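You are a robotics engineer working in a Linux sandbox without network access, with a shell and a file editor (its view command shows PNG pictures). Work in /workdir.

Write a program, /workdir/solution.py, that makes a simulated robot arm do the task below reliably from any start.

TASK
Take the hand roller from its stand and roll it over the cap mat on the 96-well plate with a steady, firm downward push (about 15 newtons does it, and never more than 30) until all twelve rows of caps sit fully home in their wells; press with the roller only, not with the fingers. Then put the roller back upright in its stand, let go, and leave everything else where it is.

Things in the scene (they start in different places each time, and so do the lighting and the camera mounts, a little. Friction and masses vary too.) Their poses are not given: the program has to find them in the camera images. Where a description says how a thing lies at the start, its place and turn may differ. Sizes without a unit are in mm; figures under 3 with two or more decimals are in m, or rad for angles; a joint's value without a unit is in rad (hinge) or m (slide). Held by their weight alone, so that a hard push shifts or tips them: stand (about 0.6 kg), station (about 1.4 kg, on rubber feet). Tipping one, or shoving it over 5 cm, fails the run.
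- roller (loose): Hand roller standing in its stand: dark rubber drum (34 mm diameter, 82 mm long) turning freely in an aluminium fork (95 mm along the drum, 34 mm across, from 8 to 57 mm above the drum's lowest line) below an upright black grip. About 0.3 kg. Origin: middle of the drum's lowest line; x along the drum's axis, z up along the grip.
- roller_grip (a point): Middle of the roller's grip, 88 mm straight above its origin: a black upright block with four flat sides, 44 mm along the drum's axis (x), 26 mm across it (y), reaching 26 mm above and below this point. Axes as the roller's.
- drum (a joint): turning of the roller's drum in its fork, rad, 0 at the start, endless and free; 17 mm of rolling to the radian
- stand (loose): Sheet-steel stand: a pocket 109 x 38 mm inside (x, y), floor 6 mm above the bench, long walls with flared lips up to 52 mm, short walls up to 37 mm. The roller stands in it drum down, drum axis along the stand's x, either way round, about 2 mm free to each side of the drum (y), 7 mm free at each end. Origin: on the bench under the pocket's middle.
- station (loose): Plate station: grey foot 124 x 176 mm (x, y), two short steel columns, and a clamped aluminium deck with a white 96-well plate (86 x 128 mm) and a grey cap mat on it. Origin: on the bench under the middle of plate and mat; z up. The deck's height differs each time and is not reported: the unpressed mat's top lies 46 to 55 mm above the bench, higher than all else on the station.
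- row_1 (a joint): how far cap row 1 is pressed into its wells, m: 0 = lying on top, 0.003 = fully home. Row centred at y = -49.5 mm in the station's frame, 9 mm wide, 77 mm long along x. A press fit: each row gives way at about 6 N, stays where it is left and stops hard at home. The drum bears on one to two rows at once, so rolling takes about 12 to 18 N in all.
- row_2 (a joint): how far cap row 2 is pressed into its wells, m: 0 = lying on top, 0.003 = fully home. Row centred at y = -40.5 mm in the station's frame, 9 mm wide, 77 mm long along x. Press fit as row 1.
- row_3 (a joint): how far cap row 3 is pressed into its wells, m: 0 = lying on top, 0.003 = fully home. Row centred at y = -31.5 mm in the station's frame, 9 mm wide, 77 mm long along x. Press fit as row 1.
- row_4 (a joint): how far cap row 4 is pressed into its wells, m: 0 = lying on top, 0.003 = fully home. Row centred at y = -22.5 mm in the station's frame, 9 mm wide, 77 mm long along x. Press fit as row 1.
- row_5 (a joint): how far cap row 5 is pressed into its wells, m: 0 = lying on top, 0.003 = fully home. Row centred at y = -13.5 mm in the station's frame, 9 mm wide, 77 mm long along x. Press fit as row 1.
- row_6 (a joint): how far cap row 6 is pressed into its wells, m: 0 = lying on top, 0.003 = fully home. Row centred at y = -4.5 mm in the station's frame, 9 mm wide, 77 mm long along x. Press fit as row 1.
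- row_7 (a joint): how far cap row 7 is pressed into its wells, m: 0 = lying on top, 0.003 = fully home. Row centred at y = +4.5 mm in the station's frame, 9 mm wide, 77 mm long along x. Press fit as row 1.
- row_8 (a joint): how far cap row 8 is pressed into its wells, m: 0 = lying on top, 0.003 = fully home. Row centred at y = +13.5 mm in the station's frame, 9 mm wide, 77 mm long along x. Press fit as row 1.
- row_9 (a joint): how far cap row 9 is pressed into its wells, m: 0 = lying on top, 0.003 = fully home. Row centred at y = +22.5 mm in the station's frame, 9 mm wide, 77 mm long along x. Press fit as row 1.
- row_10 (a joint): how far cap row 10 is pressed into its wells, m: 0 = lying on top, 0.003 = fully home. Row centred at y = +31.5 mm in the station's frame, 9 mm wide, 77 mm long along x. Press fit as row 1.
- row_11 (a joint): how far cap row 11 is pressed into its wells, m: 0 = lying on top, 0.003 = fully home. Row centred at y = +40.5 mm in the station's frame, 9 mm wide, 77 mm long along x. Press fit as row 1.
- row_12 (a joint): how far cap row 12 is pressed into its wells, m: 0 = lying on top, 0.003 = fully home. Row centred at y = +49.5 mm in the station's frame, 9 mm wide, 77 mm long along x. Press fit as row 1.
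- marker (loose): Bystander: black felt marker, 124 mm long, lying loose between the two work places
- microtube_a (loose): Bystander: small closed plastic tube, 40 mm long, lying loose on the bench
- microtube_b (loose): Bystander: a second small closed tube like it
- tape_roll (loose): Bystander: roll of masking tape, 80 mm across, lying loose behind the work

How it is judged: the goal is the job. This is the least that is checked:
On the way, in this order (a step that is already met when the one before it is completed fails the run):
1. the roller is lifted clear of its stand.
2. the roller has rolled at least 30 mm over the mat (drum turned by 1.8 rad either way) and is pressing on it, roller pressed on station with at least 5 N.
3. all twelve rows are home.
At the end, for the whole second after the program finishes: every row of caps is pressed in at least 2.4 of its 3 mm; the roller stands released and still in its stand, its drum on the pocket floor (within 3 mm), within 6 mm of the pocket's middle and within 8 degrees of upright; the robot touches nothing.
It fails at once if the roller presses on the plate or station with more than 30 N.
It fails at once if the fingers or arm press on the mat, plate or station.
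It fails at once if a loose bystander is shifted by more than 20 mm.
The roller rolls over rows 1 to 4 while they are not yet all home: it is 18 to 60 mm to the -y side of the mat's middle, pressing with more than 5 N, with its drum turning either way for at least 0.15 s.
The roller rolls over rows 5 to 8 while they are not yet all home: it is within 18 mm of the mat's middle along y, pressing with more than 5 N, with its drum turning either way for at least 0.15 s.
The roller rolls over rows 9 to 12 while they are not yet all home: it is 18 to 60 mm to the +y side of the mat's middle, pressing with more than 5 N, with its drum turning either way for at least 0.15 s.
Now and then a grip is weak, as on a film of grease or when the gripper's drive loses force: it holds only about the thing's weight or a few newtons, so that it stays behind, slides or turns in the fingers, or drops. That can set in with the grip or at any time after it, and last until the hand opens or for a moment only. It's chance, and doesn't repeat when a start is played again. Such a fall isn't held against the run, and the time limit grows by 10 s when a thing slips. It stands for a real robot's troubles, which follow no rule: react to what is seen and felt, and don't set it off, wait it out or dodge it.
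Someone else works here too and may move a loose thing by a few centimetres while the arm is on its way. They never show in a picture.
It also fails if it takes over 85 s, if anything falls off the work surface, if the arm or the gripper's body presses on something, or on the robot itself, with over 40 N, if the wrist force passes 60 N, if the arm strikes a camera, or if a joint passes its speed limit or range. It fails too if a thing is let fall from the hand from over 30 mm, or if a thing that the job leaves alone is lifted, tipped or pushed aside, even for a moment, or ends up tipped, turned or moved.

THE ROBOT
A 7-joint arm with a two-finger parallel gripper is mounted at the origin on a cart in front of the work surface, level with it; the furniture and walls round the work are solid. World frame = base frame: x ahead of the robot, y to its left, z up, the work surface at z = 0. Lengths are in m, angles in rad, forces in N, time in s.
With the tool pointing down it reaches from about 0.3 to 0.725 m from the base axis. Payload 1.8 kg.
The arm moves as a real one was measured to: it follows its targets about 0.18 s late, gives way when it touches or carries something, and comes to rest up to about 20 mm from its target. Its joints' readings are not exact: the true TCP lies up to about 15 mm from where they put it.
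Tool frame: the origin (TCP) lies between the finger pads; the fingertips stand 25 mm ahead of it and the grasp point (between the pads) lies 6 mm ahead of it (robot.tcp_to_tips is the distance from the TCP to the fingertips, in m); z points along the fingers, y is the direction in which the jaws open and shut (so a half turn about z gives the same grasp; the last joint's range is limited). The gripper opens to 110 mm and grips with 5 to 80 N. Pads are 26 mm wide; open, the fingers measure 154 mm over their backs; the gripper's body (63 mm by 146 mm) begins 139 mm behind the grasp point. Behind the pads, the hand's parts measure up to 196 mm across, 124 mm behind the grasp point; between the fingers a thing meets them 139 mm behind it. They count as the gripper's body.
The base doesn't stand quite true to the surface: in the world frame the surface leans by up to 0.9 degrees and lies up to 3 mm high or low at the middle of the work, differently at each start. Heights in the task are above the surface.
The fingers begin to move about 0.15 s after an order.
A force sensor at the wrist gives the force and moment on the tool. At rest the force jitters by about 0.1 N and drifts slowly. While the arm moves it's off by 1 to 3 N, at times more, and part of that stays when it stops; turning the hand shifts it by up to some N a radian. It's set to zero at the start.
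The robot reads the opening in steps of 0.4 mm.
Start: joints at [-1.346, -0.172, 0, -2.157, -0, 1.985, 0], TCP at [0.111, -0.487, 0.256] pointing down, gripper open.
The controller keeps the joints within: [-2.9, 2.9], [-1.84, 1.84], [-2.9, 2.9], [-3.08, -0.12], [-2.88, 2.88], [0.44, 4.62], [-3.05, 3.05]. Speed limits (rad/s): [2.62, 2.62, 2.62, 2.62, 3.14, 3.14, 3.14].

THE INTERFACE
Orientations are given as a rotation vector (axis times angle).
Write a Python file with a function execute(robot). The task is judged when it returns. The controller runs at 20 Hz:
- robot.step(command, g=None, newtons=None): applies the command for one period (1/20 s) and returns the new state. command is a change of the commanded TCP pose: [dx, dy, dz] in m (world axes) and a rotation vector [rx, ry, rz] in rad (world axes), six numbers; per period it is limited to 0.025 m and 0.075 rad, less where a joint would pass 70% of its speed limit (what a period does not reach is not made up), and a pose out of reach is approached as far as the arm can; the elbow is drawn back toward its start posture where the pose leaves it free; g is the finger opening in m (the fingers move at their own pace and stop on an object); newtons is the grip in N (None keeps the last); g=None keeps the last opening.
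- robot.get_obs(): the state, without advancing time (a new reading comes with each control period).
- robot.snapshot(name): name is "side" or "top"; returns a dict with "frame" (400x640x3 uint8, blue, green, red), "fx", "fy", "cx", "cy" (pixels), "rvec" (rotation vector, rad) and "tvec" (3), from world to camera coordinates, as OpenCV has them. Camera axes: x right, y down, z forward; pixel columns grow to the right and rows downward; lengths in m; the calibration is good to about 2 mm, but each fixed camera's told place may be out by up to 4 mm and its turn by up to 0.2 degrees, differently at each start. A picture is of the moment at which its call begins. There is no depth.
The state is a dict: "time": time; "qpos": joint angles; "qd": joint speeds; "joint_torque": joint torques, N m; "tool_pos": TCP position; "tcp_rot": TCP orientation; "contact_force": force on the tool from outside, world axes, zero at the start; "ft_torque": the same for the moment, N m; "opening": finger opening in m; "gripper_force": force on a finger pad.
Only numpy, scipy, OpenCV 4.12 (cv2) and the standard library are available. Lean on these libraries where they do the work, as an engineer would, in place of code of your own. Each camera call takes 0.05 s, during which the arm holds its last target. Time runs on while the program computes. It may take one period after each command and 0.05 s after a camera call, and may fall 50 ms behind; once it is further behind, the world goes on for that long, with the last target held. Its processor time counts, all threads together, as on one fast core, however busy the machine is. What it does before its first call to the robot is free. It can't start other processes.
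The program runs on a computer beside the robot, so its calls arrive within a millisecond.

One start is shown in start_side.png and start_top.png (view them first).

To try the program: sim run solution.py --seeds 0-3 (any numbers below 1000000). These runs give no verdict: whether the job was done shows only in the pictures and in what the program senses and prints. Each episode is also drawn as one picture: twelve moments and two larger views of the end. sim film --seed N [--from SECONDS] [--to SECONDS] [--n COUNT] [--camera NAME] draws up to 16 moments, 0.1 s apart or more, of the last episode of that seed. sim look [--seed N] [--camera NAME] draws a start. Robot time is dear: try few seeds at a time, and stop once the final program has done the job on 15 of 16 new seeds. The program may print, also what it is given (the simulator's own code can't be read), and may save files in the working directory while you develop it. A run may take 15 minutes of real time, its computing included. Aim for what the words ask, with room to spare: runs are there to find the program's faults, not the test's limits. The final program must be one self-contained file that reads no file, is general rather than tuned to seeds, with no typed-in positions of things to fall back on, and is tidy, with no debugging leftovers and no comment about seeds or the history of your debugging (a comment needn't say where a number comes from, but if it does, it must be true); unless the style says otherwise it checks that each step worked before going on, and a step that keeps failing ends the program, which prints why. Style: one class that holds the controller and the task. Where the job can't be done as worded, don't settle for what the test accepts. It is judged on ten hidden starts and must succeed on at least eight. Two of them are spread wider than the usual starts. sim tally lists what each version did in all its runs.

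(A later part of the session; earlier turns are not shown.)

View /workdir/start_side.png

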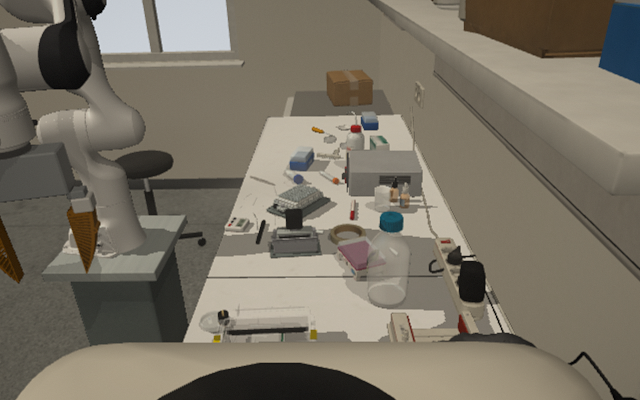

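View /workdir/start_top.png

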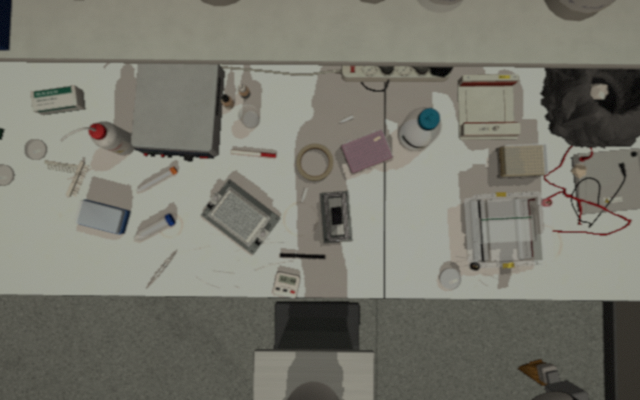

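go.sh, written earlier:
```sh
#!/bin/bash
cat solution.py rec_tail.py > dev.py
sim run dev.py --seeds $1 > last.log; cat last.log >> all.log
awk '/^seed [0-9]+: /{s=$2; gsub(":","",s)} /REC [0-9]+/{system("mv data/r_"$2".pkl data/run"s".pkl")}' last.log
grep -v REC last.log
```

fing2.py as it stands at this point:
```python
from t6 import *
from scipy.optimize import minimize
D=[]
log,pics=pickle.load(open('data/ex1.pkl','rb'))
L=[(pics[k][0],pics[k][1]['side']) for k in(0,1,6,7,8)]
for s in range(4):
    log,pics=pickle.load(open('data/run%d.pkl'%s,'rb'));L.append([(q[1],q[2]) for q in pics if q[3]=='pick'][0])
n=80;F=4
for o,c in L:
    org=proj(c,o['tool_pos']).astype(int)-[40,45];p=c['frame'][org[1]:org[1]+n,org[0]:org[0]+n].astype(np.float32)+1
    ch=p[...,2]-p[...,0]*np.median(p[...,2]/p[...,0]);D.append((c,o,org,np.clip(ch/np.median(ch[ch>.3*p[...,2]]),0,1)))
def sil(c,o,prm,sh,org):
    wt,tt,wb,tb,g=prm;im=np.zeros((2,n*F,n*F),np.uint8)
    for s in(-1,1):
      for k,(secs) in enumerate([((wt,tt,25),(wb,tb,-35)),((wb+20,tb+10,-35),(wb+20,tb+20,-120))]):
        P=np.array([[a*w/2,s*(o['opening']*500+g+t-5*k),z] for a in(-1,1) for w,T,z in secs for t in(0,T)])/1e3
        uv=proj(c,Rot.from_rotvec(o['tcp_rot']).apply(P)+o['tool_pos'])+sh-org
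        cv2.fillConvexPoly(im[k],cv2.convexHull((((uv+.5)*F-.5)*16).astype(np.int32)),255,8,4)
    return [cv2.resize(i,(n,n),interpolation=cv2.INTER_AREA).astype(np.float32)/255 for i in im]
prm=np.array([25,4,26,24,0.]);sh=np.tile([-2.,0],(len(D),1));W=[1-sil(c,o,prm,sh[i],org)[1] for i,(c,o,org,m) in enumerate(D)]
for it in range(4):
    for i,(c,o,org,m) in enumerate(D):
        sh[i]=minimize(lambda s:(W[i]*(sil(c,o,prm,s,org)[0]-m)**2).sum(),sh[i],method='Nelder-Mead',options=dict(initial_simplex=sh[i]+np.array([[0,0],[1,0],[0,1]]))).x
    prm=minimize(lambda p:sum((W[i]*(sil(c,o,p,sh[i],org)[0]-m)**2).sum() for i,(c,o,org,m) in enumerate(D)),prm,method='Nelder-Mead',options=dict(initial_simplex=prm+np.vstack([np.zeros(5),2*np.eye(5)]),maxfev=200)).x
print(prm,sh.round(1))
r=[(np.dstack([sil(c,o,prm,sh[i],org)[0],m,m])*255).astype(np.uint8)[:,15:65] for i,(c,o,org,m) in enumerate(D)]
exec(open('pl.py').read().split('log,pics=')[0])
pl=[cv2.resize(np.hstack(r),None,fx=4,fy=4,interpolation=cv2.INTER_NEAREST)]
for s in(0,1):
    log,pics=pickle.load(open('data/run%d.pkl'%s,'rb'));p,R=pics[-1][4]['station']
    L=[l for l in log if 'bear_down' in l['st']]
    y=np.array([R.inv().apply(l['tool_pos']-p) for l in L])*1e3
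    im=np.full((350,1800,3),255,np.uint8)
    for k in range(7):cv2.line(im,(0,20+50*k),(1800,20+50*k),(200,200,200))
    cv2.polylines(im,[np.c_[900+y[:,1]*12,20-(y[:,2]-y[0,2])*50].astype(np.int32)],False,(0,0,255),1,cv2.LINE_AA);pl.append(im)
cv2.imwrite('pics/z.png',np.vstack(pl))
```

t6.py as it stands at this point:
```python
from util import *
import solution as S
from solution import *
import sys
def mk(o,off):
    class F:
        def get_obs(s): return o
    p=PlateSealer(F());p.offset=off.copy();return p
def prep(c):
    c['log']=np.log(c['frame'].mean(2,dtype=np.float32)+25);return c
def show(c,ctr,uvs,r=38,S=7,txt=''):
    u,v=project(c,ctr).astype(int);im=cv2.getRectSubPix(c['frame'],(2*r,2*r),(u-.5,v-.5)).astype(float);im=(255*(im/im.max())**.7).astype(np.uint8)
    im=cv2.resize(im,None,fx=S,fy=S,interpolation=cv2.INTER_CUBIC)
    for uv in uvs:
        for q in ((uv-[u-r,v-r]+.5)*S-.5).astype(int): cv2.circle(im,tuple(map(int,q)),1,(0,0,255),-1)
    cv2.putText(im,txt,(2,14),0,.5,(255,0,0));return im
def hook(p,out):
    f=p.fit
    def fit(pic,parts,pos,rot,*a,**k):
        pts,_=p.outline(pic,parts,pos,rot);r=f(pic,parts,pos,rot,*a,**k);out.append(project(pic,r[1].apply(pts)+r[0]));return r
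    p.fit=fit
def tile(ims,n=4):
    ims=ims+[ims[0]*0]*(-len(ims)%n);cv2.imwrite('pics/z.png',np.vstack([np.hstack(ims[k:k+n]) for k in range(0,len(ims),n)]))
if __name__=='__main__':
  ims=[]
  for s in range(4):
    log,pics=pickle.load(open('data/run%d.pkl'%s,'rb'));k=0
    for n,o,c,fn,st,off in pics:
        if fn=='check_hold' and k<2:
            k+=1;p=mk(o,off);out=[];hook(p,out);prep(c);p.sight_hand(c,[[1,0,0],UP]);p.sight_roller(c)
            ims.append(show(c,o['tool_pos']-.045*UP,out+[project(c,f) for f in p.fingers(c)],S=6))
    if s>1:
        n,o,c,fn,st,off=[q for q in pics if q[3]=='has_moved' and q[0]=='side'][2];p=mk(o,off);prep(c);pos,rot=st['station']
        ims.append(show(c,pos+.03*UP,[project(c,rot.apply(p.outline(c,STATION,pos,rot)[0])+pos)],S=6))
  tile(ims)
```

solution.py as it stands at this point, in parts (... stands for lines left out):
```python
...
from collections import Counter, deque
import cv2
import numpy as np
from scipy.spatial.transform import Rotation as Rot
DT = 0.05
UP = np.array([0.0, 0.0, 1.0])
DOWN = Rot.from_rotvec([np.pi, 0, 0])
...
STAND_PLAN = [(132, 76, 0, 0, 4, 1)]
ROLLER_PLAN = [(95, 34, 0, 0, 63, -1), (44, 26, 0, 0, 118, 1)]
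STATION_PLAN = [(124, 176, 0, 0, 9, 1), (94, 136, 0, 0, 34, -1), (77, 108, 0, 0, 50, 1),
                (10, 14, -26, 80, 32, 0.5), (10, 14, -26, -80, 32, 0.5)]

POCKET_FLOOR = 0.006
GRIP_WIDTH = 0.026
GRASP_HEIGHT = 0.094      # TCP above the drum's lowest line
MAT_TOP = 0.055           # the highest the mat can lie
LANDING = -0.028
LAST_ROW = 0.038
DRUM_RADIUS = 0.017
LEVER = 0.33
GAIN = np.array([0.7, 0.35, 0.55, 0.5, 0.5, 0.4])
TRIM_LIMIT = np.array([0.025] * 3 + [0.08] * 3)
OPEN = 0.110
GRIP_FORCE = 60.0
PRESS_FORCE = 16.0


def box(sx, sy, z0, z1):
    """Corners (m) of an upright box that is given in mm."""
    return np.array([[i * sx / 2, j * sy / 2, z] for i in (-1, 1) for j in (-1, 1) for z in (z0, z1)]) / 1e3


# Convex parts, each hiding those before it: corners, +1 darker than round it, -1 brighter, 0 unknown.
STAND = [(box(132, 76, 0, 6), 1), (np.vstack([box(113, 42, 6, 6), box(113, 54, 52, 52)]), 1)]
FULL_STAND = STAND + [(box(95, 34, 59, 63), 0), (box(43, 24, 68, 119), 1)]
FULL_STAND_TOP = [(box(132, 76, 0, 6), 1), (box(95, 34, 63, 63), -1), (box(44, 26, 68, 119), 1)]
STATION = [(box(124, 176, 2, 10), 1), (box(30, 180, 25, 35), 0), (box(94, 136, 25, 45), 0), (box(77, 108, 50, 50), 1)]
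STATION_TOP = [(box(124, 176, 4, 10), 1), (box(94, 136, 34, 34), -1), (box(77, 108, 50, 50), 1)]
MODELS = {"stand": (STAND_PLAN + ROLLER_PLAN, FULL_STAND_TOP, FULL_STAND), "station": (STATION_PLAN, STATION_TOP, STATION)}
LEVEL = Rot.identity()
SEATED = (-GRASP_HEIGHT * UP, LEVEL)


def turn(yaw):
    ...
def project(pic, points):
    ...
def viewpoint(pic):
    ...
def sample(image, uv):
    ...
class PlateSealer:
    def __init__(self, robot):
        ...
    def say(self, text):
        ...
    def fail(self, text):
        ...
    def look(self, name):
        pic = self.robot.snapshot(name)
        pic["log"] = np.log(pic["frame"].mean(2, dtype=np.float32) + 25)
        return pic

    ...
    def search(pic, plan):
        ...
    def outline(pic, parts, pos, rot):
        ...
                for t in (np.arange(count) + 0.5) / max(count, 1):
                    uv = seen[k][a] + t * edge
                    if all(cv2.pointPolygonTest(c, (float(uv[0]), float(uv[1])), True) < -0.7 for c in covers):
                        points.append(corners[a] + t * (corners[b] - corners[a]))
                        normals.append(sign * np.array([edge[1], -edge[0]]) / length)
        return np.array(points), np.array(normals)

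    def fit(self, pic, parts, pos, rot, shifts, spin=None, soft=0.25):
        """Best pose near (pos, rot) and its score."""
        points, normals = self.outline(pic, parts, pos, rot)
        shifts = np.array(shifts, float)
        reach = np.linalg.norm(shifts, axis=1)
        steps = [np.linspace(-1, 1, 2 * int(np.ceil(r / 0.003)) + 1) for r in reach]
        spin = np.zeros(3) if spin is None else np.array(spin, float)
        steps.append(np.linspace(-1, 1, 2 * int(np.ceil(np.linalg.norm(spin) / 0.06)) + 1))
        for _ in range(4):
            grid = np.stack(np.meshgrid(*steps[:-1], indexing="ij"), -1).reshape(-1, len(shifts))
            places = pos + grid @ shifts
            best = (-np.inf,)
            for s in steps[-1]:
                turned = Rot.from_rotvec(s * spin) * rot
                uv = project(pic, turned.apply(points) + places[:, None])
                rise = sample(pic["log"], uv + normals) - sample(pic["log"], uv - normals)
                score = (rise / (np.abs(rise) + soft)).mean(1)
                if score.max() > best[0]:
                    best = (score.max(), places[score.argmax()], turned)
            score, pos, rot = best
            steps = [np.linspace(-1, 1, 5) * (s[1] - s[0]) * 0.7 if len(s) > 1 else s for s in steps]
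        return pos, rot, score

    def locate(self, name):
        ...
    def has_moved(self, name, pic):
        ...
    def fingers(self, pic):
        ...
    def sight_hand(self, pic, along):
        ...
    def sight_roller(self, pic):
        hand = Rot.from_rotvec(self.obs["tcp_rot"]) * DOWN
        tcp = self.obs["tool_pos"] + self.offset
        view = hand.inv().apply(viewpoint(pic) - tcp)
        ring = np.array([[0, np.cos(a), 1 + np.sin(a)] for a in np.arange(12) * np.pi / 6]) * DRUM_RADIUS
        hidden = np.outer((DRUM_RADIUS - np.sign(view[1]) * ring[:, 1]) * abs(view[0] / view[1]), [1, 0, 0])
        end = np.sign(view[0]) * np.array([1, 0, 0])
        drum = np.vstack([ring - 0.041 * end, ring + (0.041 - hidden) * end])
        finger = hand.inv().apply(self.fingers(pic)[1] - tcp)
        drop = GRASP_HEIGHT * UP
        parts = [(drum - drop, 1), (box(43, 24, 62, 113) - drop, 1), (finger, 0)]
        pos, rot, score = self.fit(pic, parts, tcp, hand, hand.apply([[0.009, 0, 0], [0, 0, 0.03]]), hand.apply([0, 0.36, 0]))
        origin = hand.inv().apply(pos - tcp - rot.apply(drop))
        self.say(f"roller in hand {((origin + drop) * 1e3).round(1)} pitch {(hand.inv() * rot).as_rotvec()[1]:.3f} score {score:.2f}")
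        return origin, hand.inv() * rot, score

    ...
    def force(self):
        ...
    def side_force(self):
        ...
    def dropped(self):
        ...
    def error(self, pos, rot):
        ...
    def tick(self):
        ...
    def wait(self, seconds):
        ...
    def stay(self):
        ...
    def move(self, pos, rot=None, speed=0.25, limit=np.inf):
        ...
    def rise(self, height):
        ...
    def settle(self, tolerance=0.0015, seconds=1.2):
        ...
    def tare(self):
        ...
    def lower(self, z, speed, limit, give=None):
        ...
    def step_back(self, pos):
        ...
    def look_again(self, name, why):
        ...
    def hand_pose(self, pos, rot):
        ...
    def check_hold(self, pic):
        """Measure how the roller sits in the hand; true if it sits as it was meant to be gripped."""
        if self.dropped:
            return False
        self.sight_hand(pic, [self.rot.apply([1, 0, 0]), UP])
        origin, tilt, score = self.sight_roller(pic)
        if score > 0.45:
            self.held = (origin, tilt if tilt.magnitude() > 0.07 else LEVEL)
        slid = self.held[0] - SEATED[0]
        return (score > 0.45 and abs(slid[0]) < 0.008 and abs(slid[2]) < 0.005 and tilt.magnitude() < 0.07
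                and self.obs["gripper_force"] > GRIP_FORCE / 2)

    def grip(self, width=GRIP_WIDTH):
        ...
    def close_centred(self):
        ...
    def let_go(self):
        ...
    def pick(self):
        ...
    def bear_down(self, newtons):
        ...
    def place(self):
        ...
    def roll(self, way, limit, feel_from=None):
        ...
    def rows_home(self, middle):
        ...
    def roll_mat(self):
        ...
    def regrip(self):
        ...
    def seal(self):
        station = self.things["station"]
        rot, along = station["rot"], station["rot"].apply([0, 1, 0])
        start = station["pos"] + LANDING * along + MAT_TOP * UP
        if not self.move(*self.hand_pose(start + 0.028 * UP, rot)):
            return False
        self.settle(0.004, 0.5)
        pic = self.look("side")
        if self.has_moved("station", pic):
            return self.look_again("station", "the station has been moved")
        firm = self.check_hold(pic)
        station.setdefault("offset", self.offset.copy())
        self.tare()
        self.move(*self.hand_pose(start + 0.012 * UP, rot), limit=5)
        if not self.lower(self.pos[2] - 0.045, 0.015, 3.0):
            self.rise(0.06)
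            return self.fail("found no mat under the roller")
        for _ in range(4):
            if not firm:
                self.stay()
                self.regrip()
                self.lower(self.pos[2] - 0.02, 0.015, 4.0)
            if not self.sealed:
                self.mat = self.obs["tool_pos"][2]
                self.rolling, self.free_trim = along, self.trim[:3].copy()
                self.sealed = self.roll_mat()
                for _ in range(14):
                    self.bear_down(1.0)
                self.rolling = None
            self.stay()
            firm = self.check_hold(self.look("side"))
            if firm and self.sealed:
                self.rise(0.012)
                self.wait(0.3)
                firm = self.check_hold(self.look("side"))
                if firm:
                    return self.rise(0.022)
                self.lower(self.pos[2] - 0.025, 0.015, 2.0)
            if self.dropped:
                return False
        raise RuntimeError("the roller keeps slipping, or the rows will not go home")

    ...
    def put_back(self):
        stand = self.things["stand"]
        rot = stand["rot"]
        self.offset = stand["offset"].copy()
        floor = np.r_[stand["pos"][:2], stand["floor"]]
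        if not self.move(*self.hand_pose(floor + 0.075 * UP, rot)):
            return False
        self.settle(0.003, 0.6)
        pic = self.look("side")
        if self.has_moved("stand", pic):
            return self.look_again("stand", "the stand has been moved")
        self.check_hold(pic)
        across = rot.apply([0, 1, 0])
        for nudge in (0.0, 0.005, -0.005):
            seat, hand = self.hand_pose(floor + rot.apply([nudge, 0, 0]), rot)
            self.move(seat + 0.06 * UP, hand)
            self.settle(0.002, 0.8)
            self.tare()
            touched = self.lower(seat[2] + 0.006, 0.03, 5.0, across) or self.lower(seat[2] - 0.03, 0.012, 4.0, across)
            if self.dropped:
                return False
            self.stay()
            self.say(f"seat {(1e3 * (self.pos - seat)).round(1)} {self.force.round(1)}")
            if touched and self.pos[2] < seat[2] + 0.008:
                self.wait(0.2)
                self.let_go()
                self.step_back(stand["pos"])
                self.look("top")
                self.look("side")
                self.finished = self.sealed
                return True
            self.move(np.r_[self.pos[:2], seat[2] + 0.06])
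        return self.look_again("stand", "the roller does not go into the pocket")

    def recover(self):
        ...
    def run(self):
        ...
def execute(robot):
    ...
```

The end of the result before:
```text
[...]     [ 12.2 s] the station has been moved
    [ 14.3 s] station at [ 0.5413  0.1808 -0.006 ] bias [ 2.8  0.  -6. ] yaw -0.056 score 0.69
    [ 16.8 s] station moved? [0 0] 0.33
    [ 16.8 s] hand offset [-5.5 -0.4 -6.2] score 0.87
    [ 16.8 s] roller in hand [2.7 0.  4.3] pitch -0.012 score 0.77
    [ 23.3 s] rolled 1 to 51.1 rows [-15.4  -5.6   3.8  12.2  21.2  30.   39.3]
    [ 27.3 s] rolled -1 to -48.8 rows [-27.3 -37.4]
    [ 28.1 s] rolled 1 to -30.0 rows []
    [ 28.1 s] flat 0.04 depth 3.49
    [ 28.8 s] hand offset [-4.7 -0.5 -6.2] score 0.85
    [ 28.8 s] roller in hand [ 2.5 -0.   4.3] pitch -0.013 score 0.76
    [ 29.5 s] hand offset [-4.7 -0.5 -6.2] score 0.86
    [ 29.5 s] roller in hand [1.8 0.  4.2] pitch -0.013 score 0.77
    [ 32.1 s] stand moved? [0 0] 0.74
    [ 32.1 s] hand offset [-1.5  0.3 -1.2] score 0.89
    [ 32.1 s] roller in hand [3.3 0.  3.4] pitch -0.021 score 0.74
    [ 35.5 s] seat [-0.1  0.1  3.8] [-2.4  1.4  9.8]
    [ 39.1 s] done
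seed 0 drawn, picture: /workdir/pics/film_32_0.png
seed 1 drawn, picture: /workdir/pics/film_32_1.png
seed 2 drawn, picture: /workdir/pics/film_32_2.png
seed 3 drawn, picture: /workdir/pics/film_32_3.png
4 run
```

```bash
cd /workdir; cat > t7.py <<'E'
from t6 import *
class Fake:
    def __init__(s,i): s.d=load(i)[0]
    def snapshot(s,n): return dict(s.d[n])
    def get_obs(s): return dict(time=0,tool_pos=np.zeros(3),tcp_rot=np.zeros(3))
if __name__=='__main__':
  ims=[]
  for i in (0,1,2,3,5,9,13,19):
    p=PlateSealer(Fake(i));out=[];hook(p,out);p.locate('stand')
    ims.append(show(p.look('side'),p.things['stand']['pos']+.055*UP,out[1:],S=6))
  for i in (0,1,2,3):
    p=PlateSealer(Fake(i));out=[];hook(p,out);p.locate('stand')
    ims.append(show(p.look('top'),p.things['stand']['pos']+.055*UP,out[:1],S=6))
  tile(ims)
E
python3 t7.py
```

View /workdir/pics/z.png

```text
[  0.0 s] stand at [0.4887 0.2467 0.0018] bias [-5.6  0.   1.8] yaw 0.204 score 0.79
[  0.0 s] stand at [ 0.4934 -0.2586 -0.006 ] bias [ 4.7  0.  -6. ] yaw -0.085 score 0.81
[  0.0 s] stand at [ 0.4828  0.2181 -0.0036] bias [-6.8  0.  -3.6] yaw -0.395 score 0.82
[  0.0 s] stand at [ 0.4213 -0.1617 -0.0083] bias [ 3.1  0.  -8.3] yaw -0.305 score 0.78
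[  0.0 s] stand at [ 0.4594 -0.2129 -0.0043] bias [-0.4  0.  -4.3] yaw -0.408 score 0.80
[  0.0 s] stand at [ 4.514e-01 -1.877e-01  4.000e-04] bias [-8.9  0.   0.4] yaw 0.384 score 0.73
[  0.0 s] stand at [ 5.425e-01 -1.815e-01  4.000e-04] bias [-2.4  0.   0.4] yaw -0.457 score 0.74
[  0.0 s] stand at [ 0.4943 -0.2661 -0.0098] bias [-3.1  0.  -9.8] yaw 0.030 score 0.77
[  0.0 s] stand at [0.4887 0.2467 0.0018] bias [-5.6  0.   1.8] yaw 0.204 score 0.79
[  0.0 s] stand at [ 0.4934 -0.2586 -0.006 ] bias [ 4.7  0.  -6. ] yaw -0.085 score 0.81
[  0.0 s] stand at [ 0.4828  0.2181 -0.0036] bias [-6.8  0.  -3.6] yaw -0.395 score 0.82
[  0.0 s] stand at [ 0.4213 -0.1617 -0.0083] bias [ 3.1  0.  -8.3] yaw -0.305 score 0.78
```

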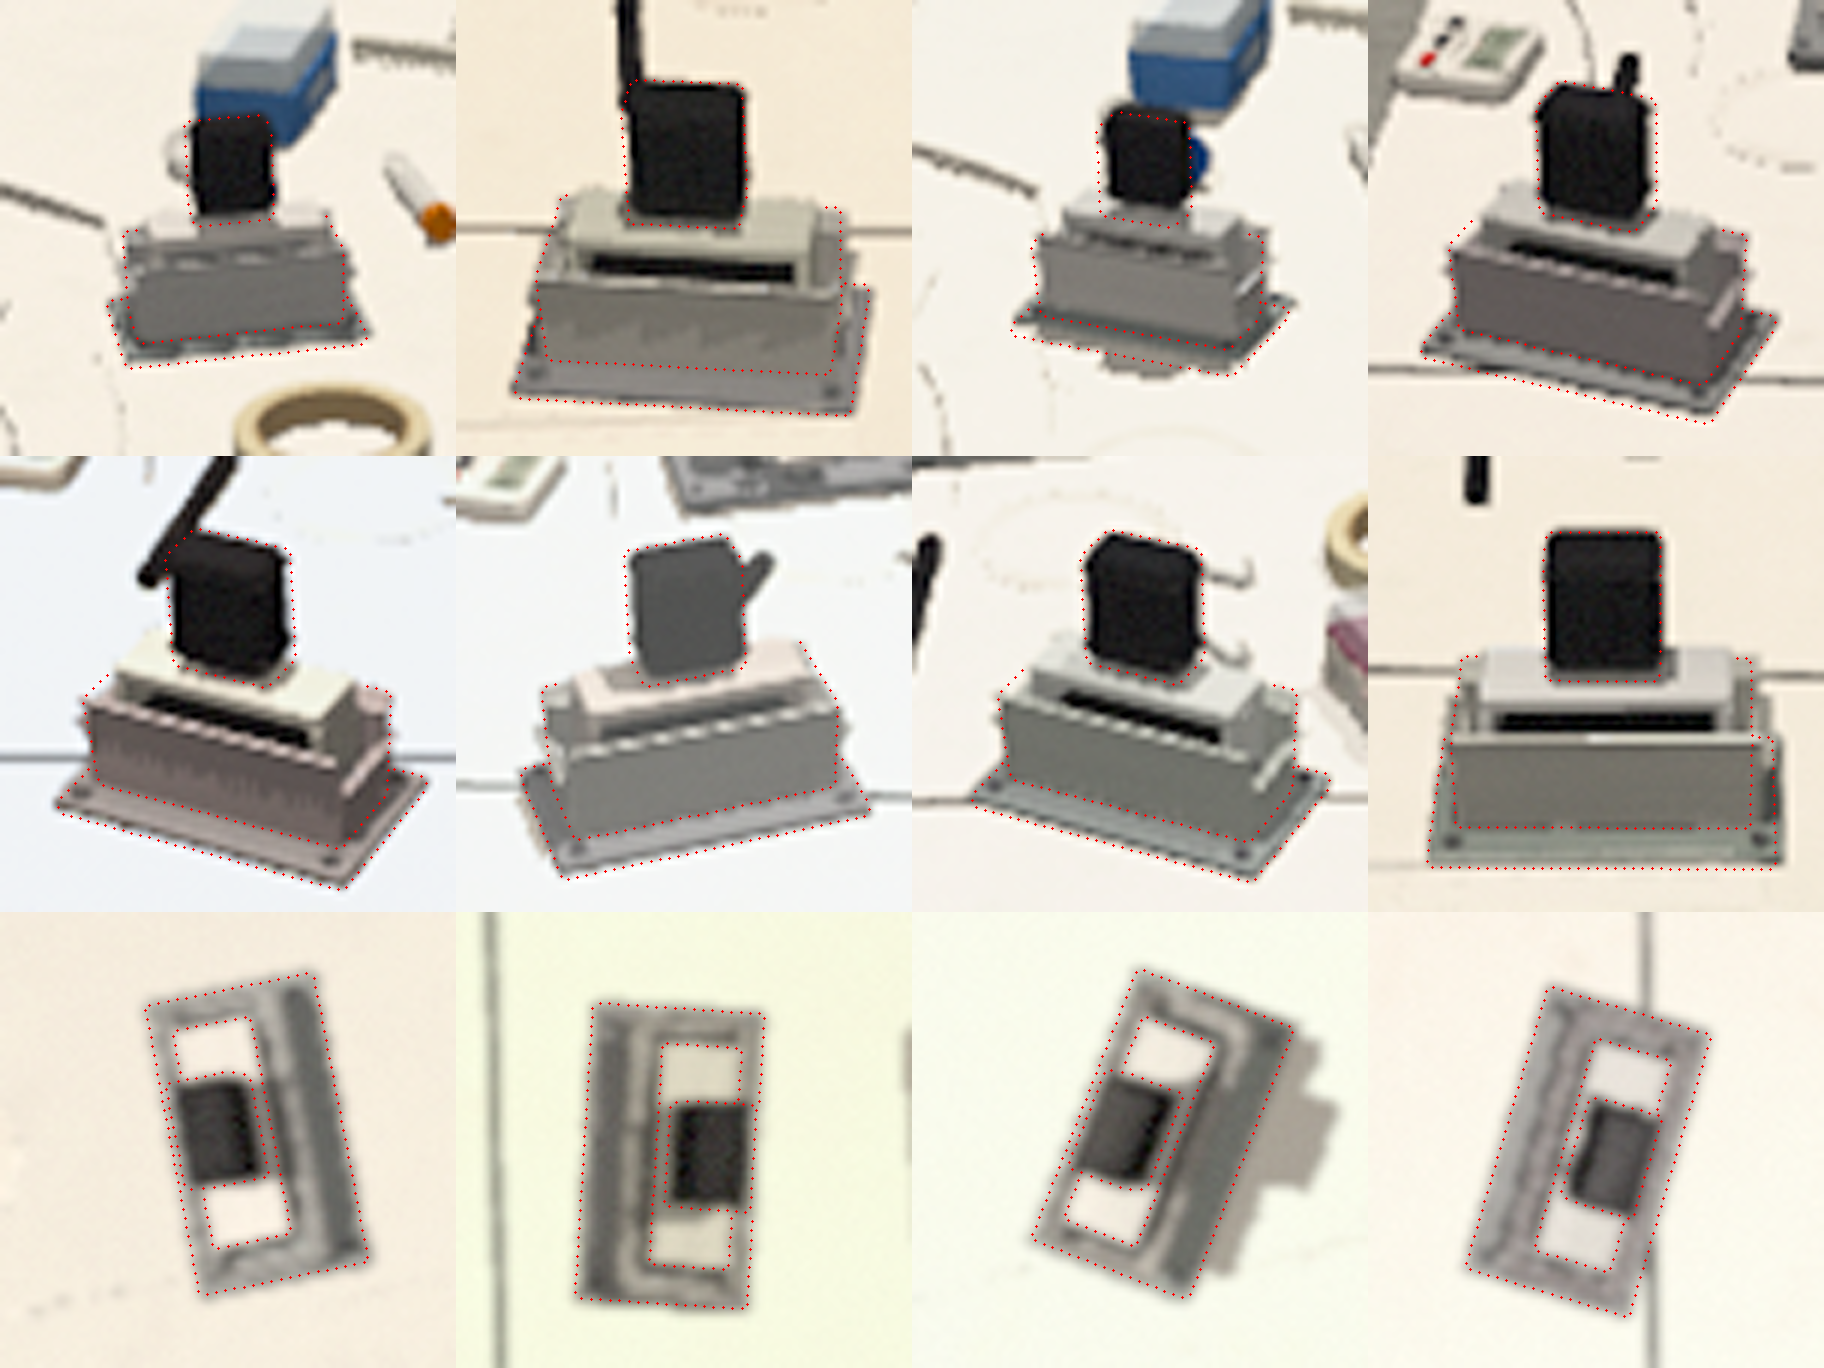

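```bash
cd /workdir; python3 - <<'E'
s=open('solution.py').read()
s=s.replace('''        for _ in range(4):
            grid = np.stack''','''        for span, soft in ((1.0, 0.25), (0.8, 0.5), (0.6, 1.0), (0.6, 1.0)):
            grid = np.stack''')
s=s.replace("spin=None, soft=0.25)","spin=None)").replace('''sample(pic["log"], uv + normals) - sample(pic["log"], uv - normals)''','''sample(pic["log"], uv + span * normals) - sample(pic["log"], uv - span * normals)''')
s=s.replace('''np.log(pic["frame"].mean(2, dtype=np.float32) + 25)''','''np.log(pic["frame"].mean(2, dtype=np.float32) + 40)''')
open('solution.py','w').write(s)
E
sed -i 's/+25);return c/+40);return c/' t6.py
cat > t8.py <<'E'
from t7 import *
from scipy.optimize import minimize
import io,contextlib
def grip(p):
    sx,sy,c,z0,cz=p
    return np.vstack([box(sx-2*c,sy,z0,120-cz),box(sx,sy-2*c,z0,120-cz),box(sx-2*cz,sy-2*cz,120,120)])
D=[]
for i in range(20):
    p=PlateSealer(Fake(i))
    with contextlib.redirect_stdout(io.StringIO()): p.locate('stand')
    D.append((p,p.look('side'),p.things['stand']))
def cost(x):
    return -np.mean([p.fit(c,[(grip(x),1)],t['pos'],t['rot'],[[.006,0,0],[0,0,.006]])[2] for p,c,t in D])
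x0=np.array([44,26,4,70,3.]);print(cost(x0))
r=minimize(cost,x0,method='Nelder-Mead',options=dict(initial_simplex=x0+np.vstack([np.zeros(5),-2*np.eye(5)]),maxfev=200));print(r.x,r.fun)
for p,c,t in D:
    q,_,s=p.fit(c,[(grip(r.x),1)],t['pos']-t['bias'],t['rot'],[[.018,0,0],[0,0,.018]]);print(((q-t['pos'])*1e3).round(1),((q-t['pos']+t['bias'])*1e3).round(1),round(s,2))
E
python3 t8.py
```

```text
-0.37806094
[41.92525803 24.69032339  4.45564701 72.61198414  2.25186983] -0.42212438583374023
[ 0.4  0.  -2.7] [-3.8  0.   3. ] 0.4
[ 0.4  0.  -0.1] [ 5.4  0.  -6. ] 0.45
[0.1 0.  4.2] [-5.3  0.   2.1] 0.38
[-0.7  0.   0.1] [ 2.   0.  -8.2] 0.44
[-0.7  0.   0.8] [ 1.1  0.  -0.8] 0.38
[-1.   0.  -1.3] [-1.5  0.  -5. ] 0.42
[ 0.   0.  -0.8] [4.7 0.  3.4] 0.44
[-0.1  0.   0.4] [-5.4  0.  -5.3] 0.51
[ 0.2  0.  -2.2] [ 2.3  0.  -7.2] 0.25
[ 0.9  0.  -1. ] [-8.3  0.  -0.5] 0.35
[ 1.4  0.  -1.7] [-1.   0.   3.9] 0.19
[-1.2  0.  -2.5] [ 3.1  0.  -3.4] 0.36
[-1.7  0.  -0.7] [-3.9  0.  -0.4] 0.52
[-0.1  0.  -1. ] [-2.5  0.  -0.4] 0.47
[ 0.6  0.  -0.1] [-2.1  0.  -7. ] 0.43
[-0.6  0.  -1.9] [-0.2  0.  -5.3] 0.49
[-0.   0.  -1.2] [1.7 0.  1.3] 0.47
[-0.3  0.  -0.2] [-1.   0.  -4.1] 0.52
[-0.3  0.   0.2] [-5.5  0.  -0.7] 0.49
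[0.  0.  0.2] [-2.6  0.  -9.7] 0.47
```

```bash
cd /workdir; cat > t9.py <<'E'
from t6 import *
def grip(p):
    sx,sy,c,z0,cz=p
    return np.vstack([box(sx-2*c,sy,z0,120-cz),box(sx,sy-2*c,z0,120-cz),box(sx-2*cz,sy-2*cz,120,120)])-[0,0,.006]
G=grip([42,25,4.5,72.5,2.3]);ims=[]
for s in range(4):
    log,pics=pickle.load(open('data/run%d.pkl'%s,'rb'));k=0
    for n,o,c,fn,st,off in pics:
        if n=='side' and st['held'] is not None and o['time']<50 and fn in('pick','seal','put_back') :
            p=mk(o,off);p.say=lambda t:0;prep(c);p.sight_hand(c,[[1,0,0],UP])
            f=p.fit;A=[];p.fit=lambda *a:(A.append(a),f(*a))[1];p.sight_roller(c);a=A[0];hand=a[3];r=[];out=[]
            for parts in([a[1][0]],[(G-GRASP_HEIGHT*UP,1),a[1][2]]):
                q,R,sc=f(c,parts,a[2],hand,a[4]);r.append((hand.inv().apply(q-a[2])*1e3).round(1)[[0,2]]);out.append(project(c,R.apply(p.outline(c,parts,a[2],hand)[0])+q))
            v=hand.inv().apply(viewpoint(c)-a[2]);print(s,round(o['time']),round(np.degrees(np.arctan(v[0]/-v[1]))),*r)
            if k<2: ims.append(show(c,o['tool_pos']-.045*UP,out+[project(c,p.fingers(c)[1])],S=6));k+=1
tile(ims)
E
python3 t9.py
```

View /workdir/pics/z.png

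```text
0 9 -9 [2.1 4.5] [2.9 2.5]
0 12 27 [6.1 4.5] [3.6 1.4]
0 23 28 [5.9 3.8] [3.6 1.3]
0 24 27 [5.7 3.2] [3.3 0.8]
0 27 -9 [1.2 5. ] [2.6 2.9]
1 10 11 [3.1 4.1] [2.3 1.6]
1 13 -3 [0.4 3.4] [1.8 2.1]
1 25 -3 [0.6 3.8] [2.1 2.1]
1 25 -3 [0.7 4.3] [1.8 3.3]
1 28 11 [3.9 4.7] [2.8 1.8]
2 11 27 [4.8 7.8] [2.8 6.2]
2 12 27 [3.8 8.9] [2.7 6.1]
2 25 9 [4.1 7.4] [3.9 4.2]
2 30 9 [4.2 7.4] [3.9 4.3]
2 43 8 [ 1.8 -0.6] [ 1.4 -3.9]
2 44 8 [ 1.5 -0.4] [ 1.4 -3. ]
2 47 28 [-0.  -0.6] [-0.7 -2.7]
3 10 25 [4.2 2.8] [0.3 0.9]
3 12 3 [2.  3.7] [0.5 2. ]
3 17 4 [3.5 3.7] [1.6 3.1]
3 29 4 [2.9 3.8] [0.7 2.3]
3 29 3 [1.7 3.3] [0.6 2.2]
3 32 25 [3.5 2.8] [0.8 1.3]
```

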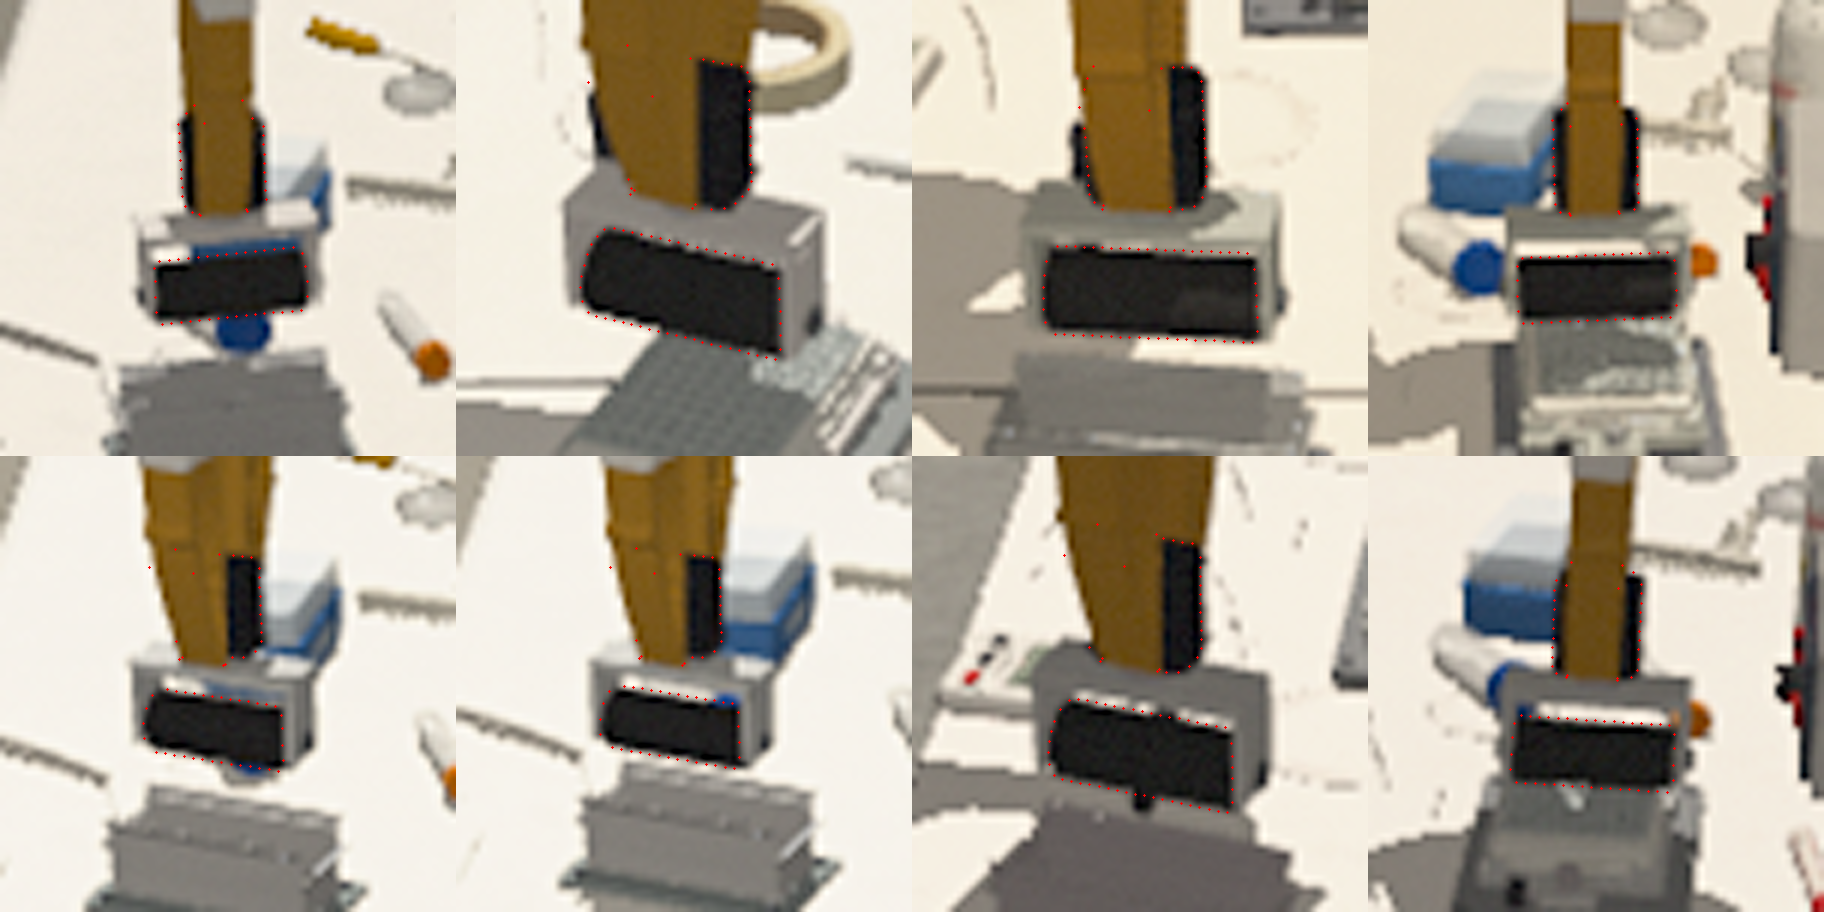

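```bash
cd /workdir; python3 - <<'E'
s=open('solution.py').read()
a=s.index("# Convex parts");b=s.index("STATION = [")
s=s[:a]+'''GRIP = np.vstack([box(33, 25, 64.5, 109.5), box(42, 16, 64.5, 109.5), box(37, 20, 111.5, 111.5)])

# Convex parts, each hiding those before it: corners, +1 darker than round it, -1 brighter, 0 unknown.
STAND = [(box(131, 75, 1, 6), 1), (np.vstack([box(113, 42, 6, 6), box(113, 54, 52, 52)]), 0)]
FULL_STAND = STAND + [(box(95, 34, 59, 63), 0), (GRIP + POCKET_FLOOR * UP, 1)]
FULL_STAND_TOP = [(box(131, 75, 1, 6), 1), (box(95, 34, 63, 63), -1), (GRIP + POCKET_FLOOR * UP, 1)]
'''+s[b:]
s=s.replace("(box(43, 24, 62, 113) - drop, 1)","(GRIP - drop, 1)").replace("ring + (0.041 - hidden) * end","ring + np.minimum(0.0425 - hidden, 0.041) * end")
s=s.replace("GRASP_HEIGHT = 0.094 ","GRASP_HEIGHT = 0.096 ")
s=s.replace('''        if score > 0.45:
            self.held = (origin, tilt if tilt.magnitude() > 0.07 else LEVEL)
        slid = self.held[0] - SEATED[0]
        return (score > 0.45 and abs(slid[0]) < 0.008 and abs(slid[2]) < 0.005 and tilt.magnitude() < 0.07
                and self.obs["gripper_force"] > GRIP_FORCE / 2)
''','''        if score < 0.15:
            return False
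        slid, play = np.abs(origin - self.held[0]), 0.009 if self.held is SEATED else 0.004
        self.held = (origin, tilt if tilt.magnitude() > 0.07 else LEVEL)
        return (slid[2] < play and np.linalg.norm(origin - SEATED[0]) < 0.012 and self.held[1] is LEVEL
                and self.obs["gripper_force"] > GRIP_FORCE / 2)
''')
s=s.replace("self.lower(seat[2] + 0.006, 0.03","self.lower(seat[2] + 0.010, 0.035").replace("self.pos[2] < seat[2] + 0.008","self.pos[2] < seat[2] + 0.015")
s=s.replace("(0.0, 0.005, -0.005)","(0.0, 0.004, -0.004)")
open('solution.py','w').write(s)
E
./go.sh 4-11 | grep -vE "hand offset|moved\? \[0 0\]|drawn"
```

```text
seed 4: ran (36.4 s, 0.35 s of it while the program computed)
  peaks (forces smoothed over 0.04 s; joint_speed as a share of its limit): {'wrist_N': 15.64, 'joint_speed': 0.29}
  printed:
    [  0.0 s] stand at [0.6105 0.1841 0.    ] bias [1.7 0.  0. ] yaw -0.303 score 0.79
    [  0.0 s] station at [ 0.5281 -0.2598 -0.0016] bias [ 3.4  0.  -1.6] yaw -0.206 score 0.54
    [  9.3 s] grasp [-2.  -1.1  2.8] [-2.5 -1.2  0. ]
    [ 10.5 s] roller in hand [ 1.2 -0.   2.3] pitch 0.003 score 0.35
    [ 13.0 s] roller in hand [ 2. -0.  3.] pitch 0.000 score 0.28
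    [ 18.0 s] rolled 1 to 39.7 rows [-19.1  -8.   -0.8   7.7  16.6  26.6]
    [ 21.9 s] rolled -1 to -60.5 rows [-22.  -31.5 -39.8 -50.3]
    [ 22.8 s] rolled 1 to -42.3 rows []
    [ 22.8 s] flat 0.06 depth 3.06
    [ 23.4 s] roller in hand [ 3.3 -0.   2.1] pitch -0.009 score 0.27
    [ 24.1 s] roller in hand [ 3.2 -0.   2. ] pitch -0.012 score 0.26
    [ 27.1 s] roller in hand [ 1.7 -0.   1.4] pitch 0.007 score 0.37
    [ 31.1 s] seat [-0.2  0.6  1.4] [-1.3  0.3  4.3]
    [ 35.0 s] done
seed 5: ran (76.83 s, 0.43 s of it while the program computed)
  peaks (forces smoothed over 0.04 s; joint_speed as a share of its limit): {'wrist_N': 15.29, 'joint_speed': 0.2}
  printed:
    [  0.0 s] stand at [ 0.4591 -0.2128 -0.0037] bias [-0.7  0.  -3.7] yaw -0.415 score 0.79
    [  0.0 s] station at [0.4633 0.187  0.0044] bias [-2.4  0.   4.4] yaw -0.338 score 0.58
    [  9.1 s] grasp [-2.1 -0.2  1.6] [-1.8 -0.5  0. ]
    [ 10.2 s] roller in hand [6.8 0.  4.8] pitch -0.004 score 0.36
    [ 12.6 s] roller in hand [4.7 0.  4.1] pitch 0.003 score 0.41
    [ 16.1 s] roller in hand [ 3.3  0.  12.2] pitch -0.013 score 0.37
    [ 16.1 s] gripping the roller anew
    [ 23.1 s] rolled 1 to 49.9 rows [-17.9  -7.1   0.8  10.8  18.7  29.7  38.3]
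    [ 27.0 s] rolled -1 to -48.6 rows [-19.9 -30.7 -39.6]
    [ 27.8 s] rolled 1 to -30.5 rows []
    [ 27.8 s] flat 0.04 depth 2.17
    [ 28.5 s] roller in hand [-2.3  0.  -1.3] pitch 0.000 score 0.39
    [ 29.2 s] roller in hand [-2.9 -0.  -0.2] pitch 0.010 score 0.41
    [ 32.1 s] roller in hand [ 0.3 -0.   0. ] pitch -0.006 score 0.37
    [ 34.4 s] seat [-0.5  0.5 36.4] [-1.7  0.3  9.3]
    [ 36.5 s] seat [ 1.3 -0.3 36.5] [-0.4  0.5  5.6]
    [ 38.6 s] seat [-1.7  1.8 36.6] [-0.2 -0.4  6.2]
    [ 39.1 s] the roller does not go into the pocket
    [ 41.2 s] stand at [ 0.4607 -0.2103 -0.0037] bias [-0.7  0.  -3.7] yaw -0.429 score 0.86
    [ 43.3 s] roller in hand [0.1 0.  0.3] pitch -0.006 score 0.37
    [ 45.5 s] seat [-0.8 -0.2 37.1] [-2.2 -0.2 10.1]
    [ 47.8 s] seat [ 1.4 -1.9 37.1] [-0.1  0.1  5.6]
    [ 50.1 s] seat [-1.8  0.8 37. ] [-1.7 -0.5  9.6]
    [ 50.6 s] the roller does not go into the pocket
    [ 52.7 s] stand at [ 0.4605 -0.2088 -0.0037] bias [-0.7  0.  -3.7] yaw -0.444 score 0.86
    [ 54.9 s] roller in hand [0.3 0.  0.2] pitch -0.010 score 0.36
    [ 57.1 s] seat [-0.9 -0.2 37. ] [-1.8  0.3 10.7]
    [ 59.3 s] seat [ 1.4 -2.  37.1] [-0.4  0.1  5.3]
    [ 61.7 s] seat [-1.8  0.8 37. ] [-2.4 -0.8 10.3]
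    [ 62.2 s] the roller does not go into the pocket
    [ 64.2 s] stand at [ 0.4612 -0.2081 -0.0037] bias [-0.7  0.  -3.7] yaw -0.462 score 0.86
    [ 66.4 s] roller in hand [ 0.2 -0.   0.3] pitch -0.003 score 0.36
    [ 68.7 s] seat [-0.9 -0.2 37. ] [-1.8 -0.9 11. ]
    [ 70.8 s] seat [ 0.6 -0.4 37.2] [-1.5 -0.6  5.8]
    [ 72.8 s] seat [-2.7  1.7 37.3] [-1.5 -2.2  5.6]
    [ 73.3 s] the roller does not go into the pocket
    [ 75.3 s] stand at [ 0.4622 -0.2072 -0.0037] bias [-0.7  0.  -3.7] yaw -0.475 score 0.86
    [ 75.3 s] giving up: the step 'put_back' keeps failing
seed 6: ran (40.0 s, 0.35 s of it while the program computed)
  peaks (forces smoothed over 0.04 s; joint_speed as a share of its limit): {'wrist_N': 17.39, 'joint_speed': 0.31}
  printed:
    [  0.0 s] stand at [0.4993 0.2955 0.0052] bias [4.7 0.  5.2] yaw -0.154 score 0.73
    [  0.0 s] station at [ 0.4471 -0.1276  0.007 ] bias [2.4 0.  7. ] yaw -0.285 score 0.49
    [  9.4 s] grasp [-0.2 -0.7  0.2] [-0.6 -0.4  0. ]
    [ 10.6 s] roller in hand [-1.2  0.   1.7] pitch 0.021 score 0.45
    [ 13.2 s] roller in hand [-0.   0.   0.6] pitch 0.004 score 0.38
    [ 19.1 s] rolled 1 to 43.9 rows [-23.1 -13.8  -4.    4.3  14.7  23.7  31.5]
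    [ 23.0 s] rolled -1 to -55.1 rows [-24.7 -35.2 -44.2]
    [ 23.9 s] rolled 1 to -37.9 rows []
    [ 23.9 s] flat 0.07 depth 3.12
    [ 24.6 s] roller in hand [0.4 0.  1. ] pitch 0.000 score 0.37
    [ 25.2 s] roller in hand [0.3 0.  0.3] pitch -0.006 score 0.36
    [ 28.1 s] roller in hand [-1.1  0.   1.9] pitch 0.014 score 0.42
    [ 30.6 s] seat [ 0.5 -2.3 31.8] [-1.2 -0.7  5.7]
    [ 34.9 s] seat [-0.5  0.6  0.1] [-1.7 -0.5  4.5]
    [ 38.6 s] done
seed 7: ran (36.95 s, 0.35 s of it while the program computed)
  peaks (forces smoothed over 0.04 s; joint_speed as a share of its limit): {'wrist_N': 16.02, 'joint_speed': 0.36}
  printed:
    [  0.0 s] stand at [ 0.4754 -0.2814 -0.0031] bias [-5.5  0.  -3.1] yaw 0.292 score 0.77
    [  0.0 s] station at [0.5384 0.1274 0.001 ] bias [-5.1  0.   1. ] yaw -0.338 score 0.63
    [  9.3 s] grasp [-1.7 -1.   7.9] [-2.1 -1.2  0. ]
    [ 10.5 s] roller in hand [-1.   0.   3.1] pitch 0.002 score 0.38
    [ 12.9 s] roller in hand [-2.8  0.   1.3] pitch 0.018 score 0.32
    [ 19.3 s] rolled 1 to 48.0 rows [-17.9  -9.4   0.7   9.4  18.1  27.4  36.2]
    [ 23.2 s] rolled -1 to -51.7 rows [-20.6 -31.6 -39.5]
    [ 23.9 s] rolled 1 to -33.5 rows []
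    [ 23.9 s] flat 0.05 depth 3.36
    [ 24.6 s] roller in hand [-0.7  0.   0.9] pitch -0.002 score 0.29
    [ 25.3 s] roller in hand [-2.6  0.   1.5] pitch 0.015 score 0.29
    [ 28.1 s] roller in hand [-1.1 -0.   2.5] pitch 0.004 score 0.38
    [ 31.8 s] seat [-0.2  1.2  1.4] [-1.5  1.   5.3]
    [ 35.5 s] done
seed 8: ran (41.9 s, 0.55 s of it while the program computed)
  peaks (forces smoothed over 0.04 s; joint_speed as a share of its limit): {'wrist_N': 15.63, 'joint_speed': 0.29}; upsets: ['station was moved 16 mm at 12.6 s']
  printed:
    [  0.0 s] stand at [ 0.522   0.2378 -0.0048] bias [ 2.3  0.  -4.8] yaw -0.121 score 0.75
    [  0.0 s] station at [ 0.4884 -0.0969 -0.0094] bias [ 2.6  0.  -9.4] yaw 0.136 score 0.55
    [ 10.1 s] grasp [-0.8  0.2  0.8] [-0.8 -0.4  0. ]
    [ 11.3 s] roller in hand [ 2.3  0.  -0.5] pitch 0.004 score 0.25
    [ 13.7 s] station moved? [ 4 -3] 0.44
    [ 13.7 s] the station has been moved
    [ 15.8 s] station at [ 0.497  -0.0837 -0.0094] bias [ 2.6  0.  -9.4] yaw 0.136 score 0.56
    [ 18.1 s] roller in hand [2.3 0.  0.6] pitch -0.004 score 0.31
    [ 23.9 s] rolled 1 to 40.3 rows [-25.1 -14.1  -7.4   3.3  12.1  20.5  29.1]
    [ 27.8 s] rolled -1 to -57.1 rows [-26.5 -39.  -47.7]
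    [ 28.6 s] rolled 1 to -39.2 rows []
    [ 28.6 s] flat 0.06 depth 3.34
    [ 29.4 s] roller in hand [ 2.3 -0.   1.7] pitch -0.002 score 0.27
    [ 30.1 s] roller in hand [1.8 0.  1.4] pitch 0.003 score 0.27
    [ 32.8 s] roller in hand [ 1.5 -0.   1.4] pitch 0.009 score 0.27
    [ 36.8 s] seat [0.1 0.  1.3] [-0.7 -0.   4.6]
    [ 40.5 s] done
seed 9: ran (43.47 s, 0.57 s of it while the program computed)
  peaks (forces smoothed over 0.04 s; joint_speed as a share of its limit): {'wrist_N': 18.19, 'joint_speed': 0.21}; upsets: ['station was moved 22 mm at 11.8 s']
  printed:
    [  0.0 s] stand at [ 0.4517 -0.1872  0.0007] bias [-9.2  0.   0.7] yaw 0.379 score 0.72
    [  0.0 s] station at [4.548e-01 1.502e-01 2.000e-04] bias [-11.8   0.    0.2] yaw 0.273 score 0.61
    [  9.4 s] grasp [-1.3 -1.1  6.4] [-1.3 -1.1  0. ]
    [ 10.5 s] roller in hand [-2.6 -0.   5.1] pitch 0.021 score 0.31
    [ 12.8 s] station moved? [-6  1] 0.42
    [ 12.8 s] the station has been moved
    [ 14.8 s] station at [4.358e-01 1.396e-01 2.000e-04] bias [-11.8   0.    0.2] yaw 0.275 score 0.59
    [ 17.0 s] roller in hand [-3.3 -0.   4.1] pitch 0.024 score 0.35
    [ 21.6 s] roller in hand [-4.1  0.   7.9] pitch 0.035 score 0.32
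    [ 24.7 s] rolled 1 to 43.7 rows [15.4 23.5 32.2]
    [ 28.6 s] rolled -1 to -54.2 rows [-20.3 -24.9 -35.5 -44. ]
    [ 29.2 s] rolled 1 to -37.6 rows []
    [ 29.2 s] flat 0.04 depth 2.86
    [ 29.9 s] roller in hand [-3.6 -0.  12.3] pitch 0.022 score 0.31
    [ 29.9 s] gripping the roller anew
    [ 32.0 s] roller in hand [ 0.8  0.  -1.5] pitch 0.009 score 0.32
    [ 32.7 s] roller in hand [ 1.8  0.  -2.9] pitch -0.002 score 0.33
    [ 35.3 s] roller in hand [ 1.4  0.  -5.5] pitch 0.014 score 0.29
    [ 38.4 s] seat [0.5 0.  3.4] [ 0.  -0.1  4.1]
    [ 42.1 s] done
seed 10: ran (36.18 s, 0.33 s of it while the program computed)
  peaks (forces smoothed over 0.04 s; joint_speed as a share of its limit): {'wrist_N': 17.01, 'joint_speed': 0.29}
  printed:
    [  0.0 s] stand at [0.5359 0.2492 0.0058] bias [-2.4  0.   5.8] yaw 0.306 score 0.78
    [  0.0 s] station at [ 0.4808 -0.1284  0.0048] bias [-1.6  0.   4.8] yaw -0.436 score 0.70
    [  9.2 s] grasp [-0.6 -1.5  1.7] [-1.2 -1.1  0. ]
    [ 10.3 s] roller in hand [-1.2  0.   2.1] pitch 0.014 score 0.22
    [ 12.8 s] roller in hand [1.3 0.  1.7] pitch 0.009 score 0.21
    [ 18.6 s] rolled 1 to 41.5 rows [-25.2 -16.2  -5.8   1.9  12.3  19.2  29. ]
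    [ 22.5 s] rolled -1 to -58.0 rows [-27.6 -38.6 -47.9]
    [ 23.3 s] rolled 1 to -40.8 rows []
    [ 23.3 s] flat 0.04 depth 3.03
    [ 24.0 s] roller in hand [1.2 0.  1.9] pitch 0.018 score 0.20
    [ 24.7 s] roller in hand [ 1.7 -0.   1.8] pitch 0.008 score 0.21
    [ 27.5 s] roller in hand [-1.2  0.   2.3] pitch 0.014 score 0.23
    [ 31.0 s] seat [ 0.2 -0.4  2.2] [-1.3 -0.8  7.4]
    [ 34.8 s] done
seed 11: ran (41.98 s, 0.33 s of it while the program computed)
  peaks (forces smoothed over 0.04 s; joint_speed as a share of its limit): {'wrist_N': 15.99, 'joint_speed': 0.33}
  printed:
    [  0.0 s] stand at [ 0.3854  0.2683 -0.0017] bias [ 3.4  0.  -1.7] yaw -0.333 score 0.80
    [  0.0 s] station at [ 0.4609 -0.1495  0.0031] bias [6.8 0.  3.1] yaw -0.560 score 0.61
    [ 10.1 s] grasp [-0.6  0.   0.4] [-0.2  0.2  0. ]
    [ 11.2 s] roller in hand [-0.7  0.  -1.1] pitch -0.003 score 0.34
    [ 13.7 s] roller in hand [ 0.2 -0.  -0.7] pitch 0.004 score 0.26
    [ 17.4 s] roller in hand [-3.1  0.   3.9] pitch 0.020 score 0.23
    [ 17.4 s] gripping the roller anew
    [ 23.8 s] rolled 1 to 41.4 rows [-15.1  -7.4   3.2  11.3  20.8  29.3]
    [ 27.7 s] rolled -1 to -59.3 rows [-23.  -28.  -37.3 -46.5]
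    [ 28.6 s] rolled 1 to -40.4 rows []
    [ 28.6 s] flat 0.03 depth 1.54
    [ 29.3 s] roller in hand [-1.3  0.   0.1] pitch 0.000 score 0.24
    [ 30.0 s] roller in hand [-1.6 -0.   0. ] pitch 0.004 score 0.26
    [ 33.1 s] roller in hand [-1.4 -0.  -0.5] pitch -0.004 score 0.32
    [ 37.0 s] seat [ 0.6  0.6 -0.4] [-1.1  0.   4. ]
    [ 40.6 s] done
8 run
```

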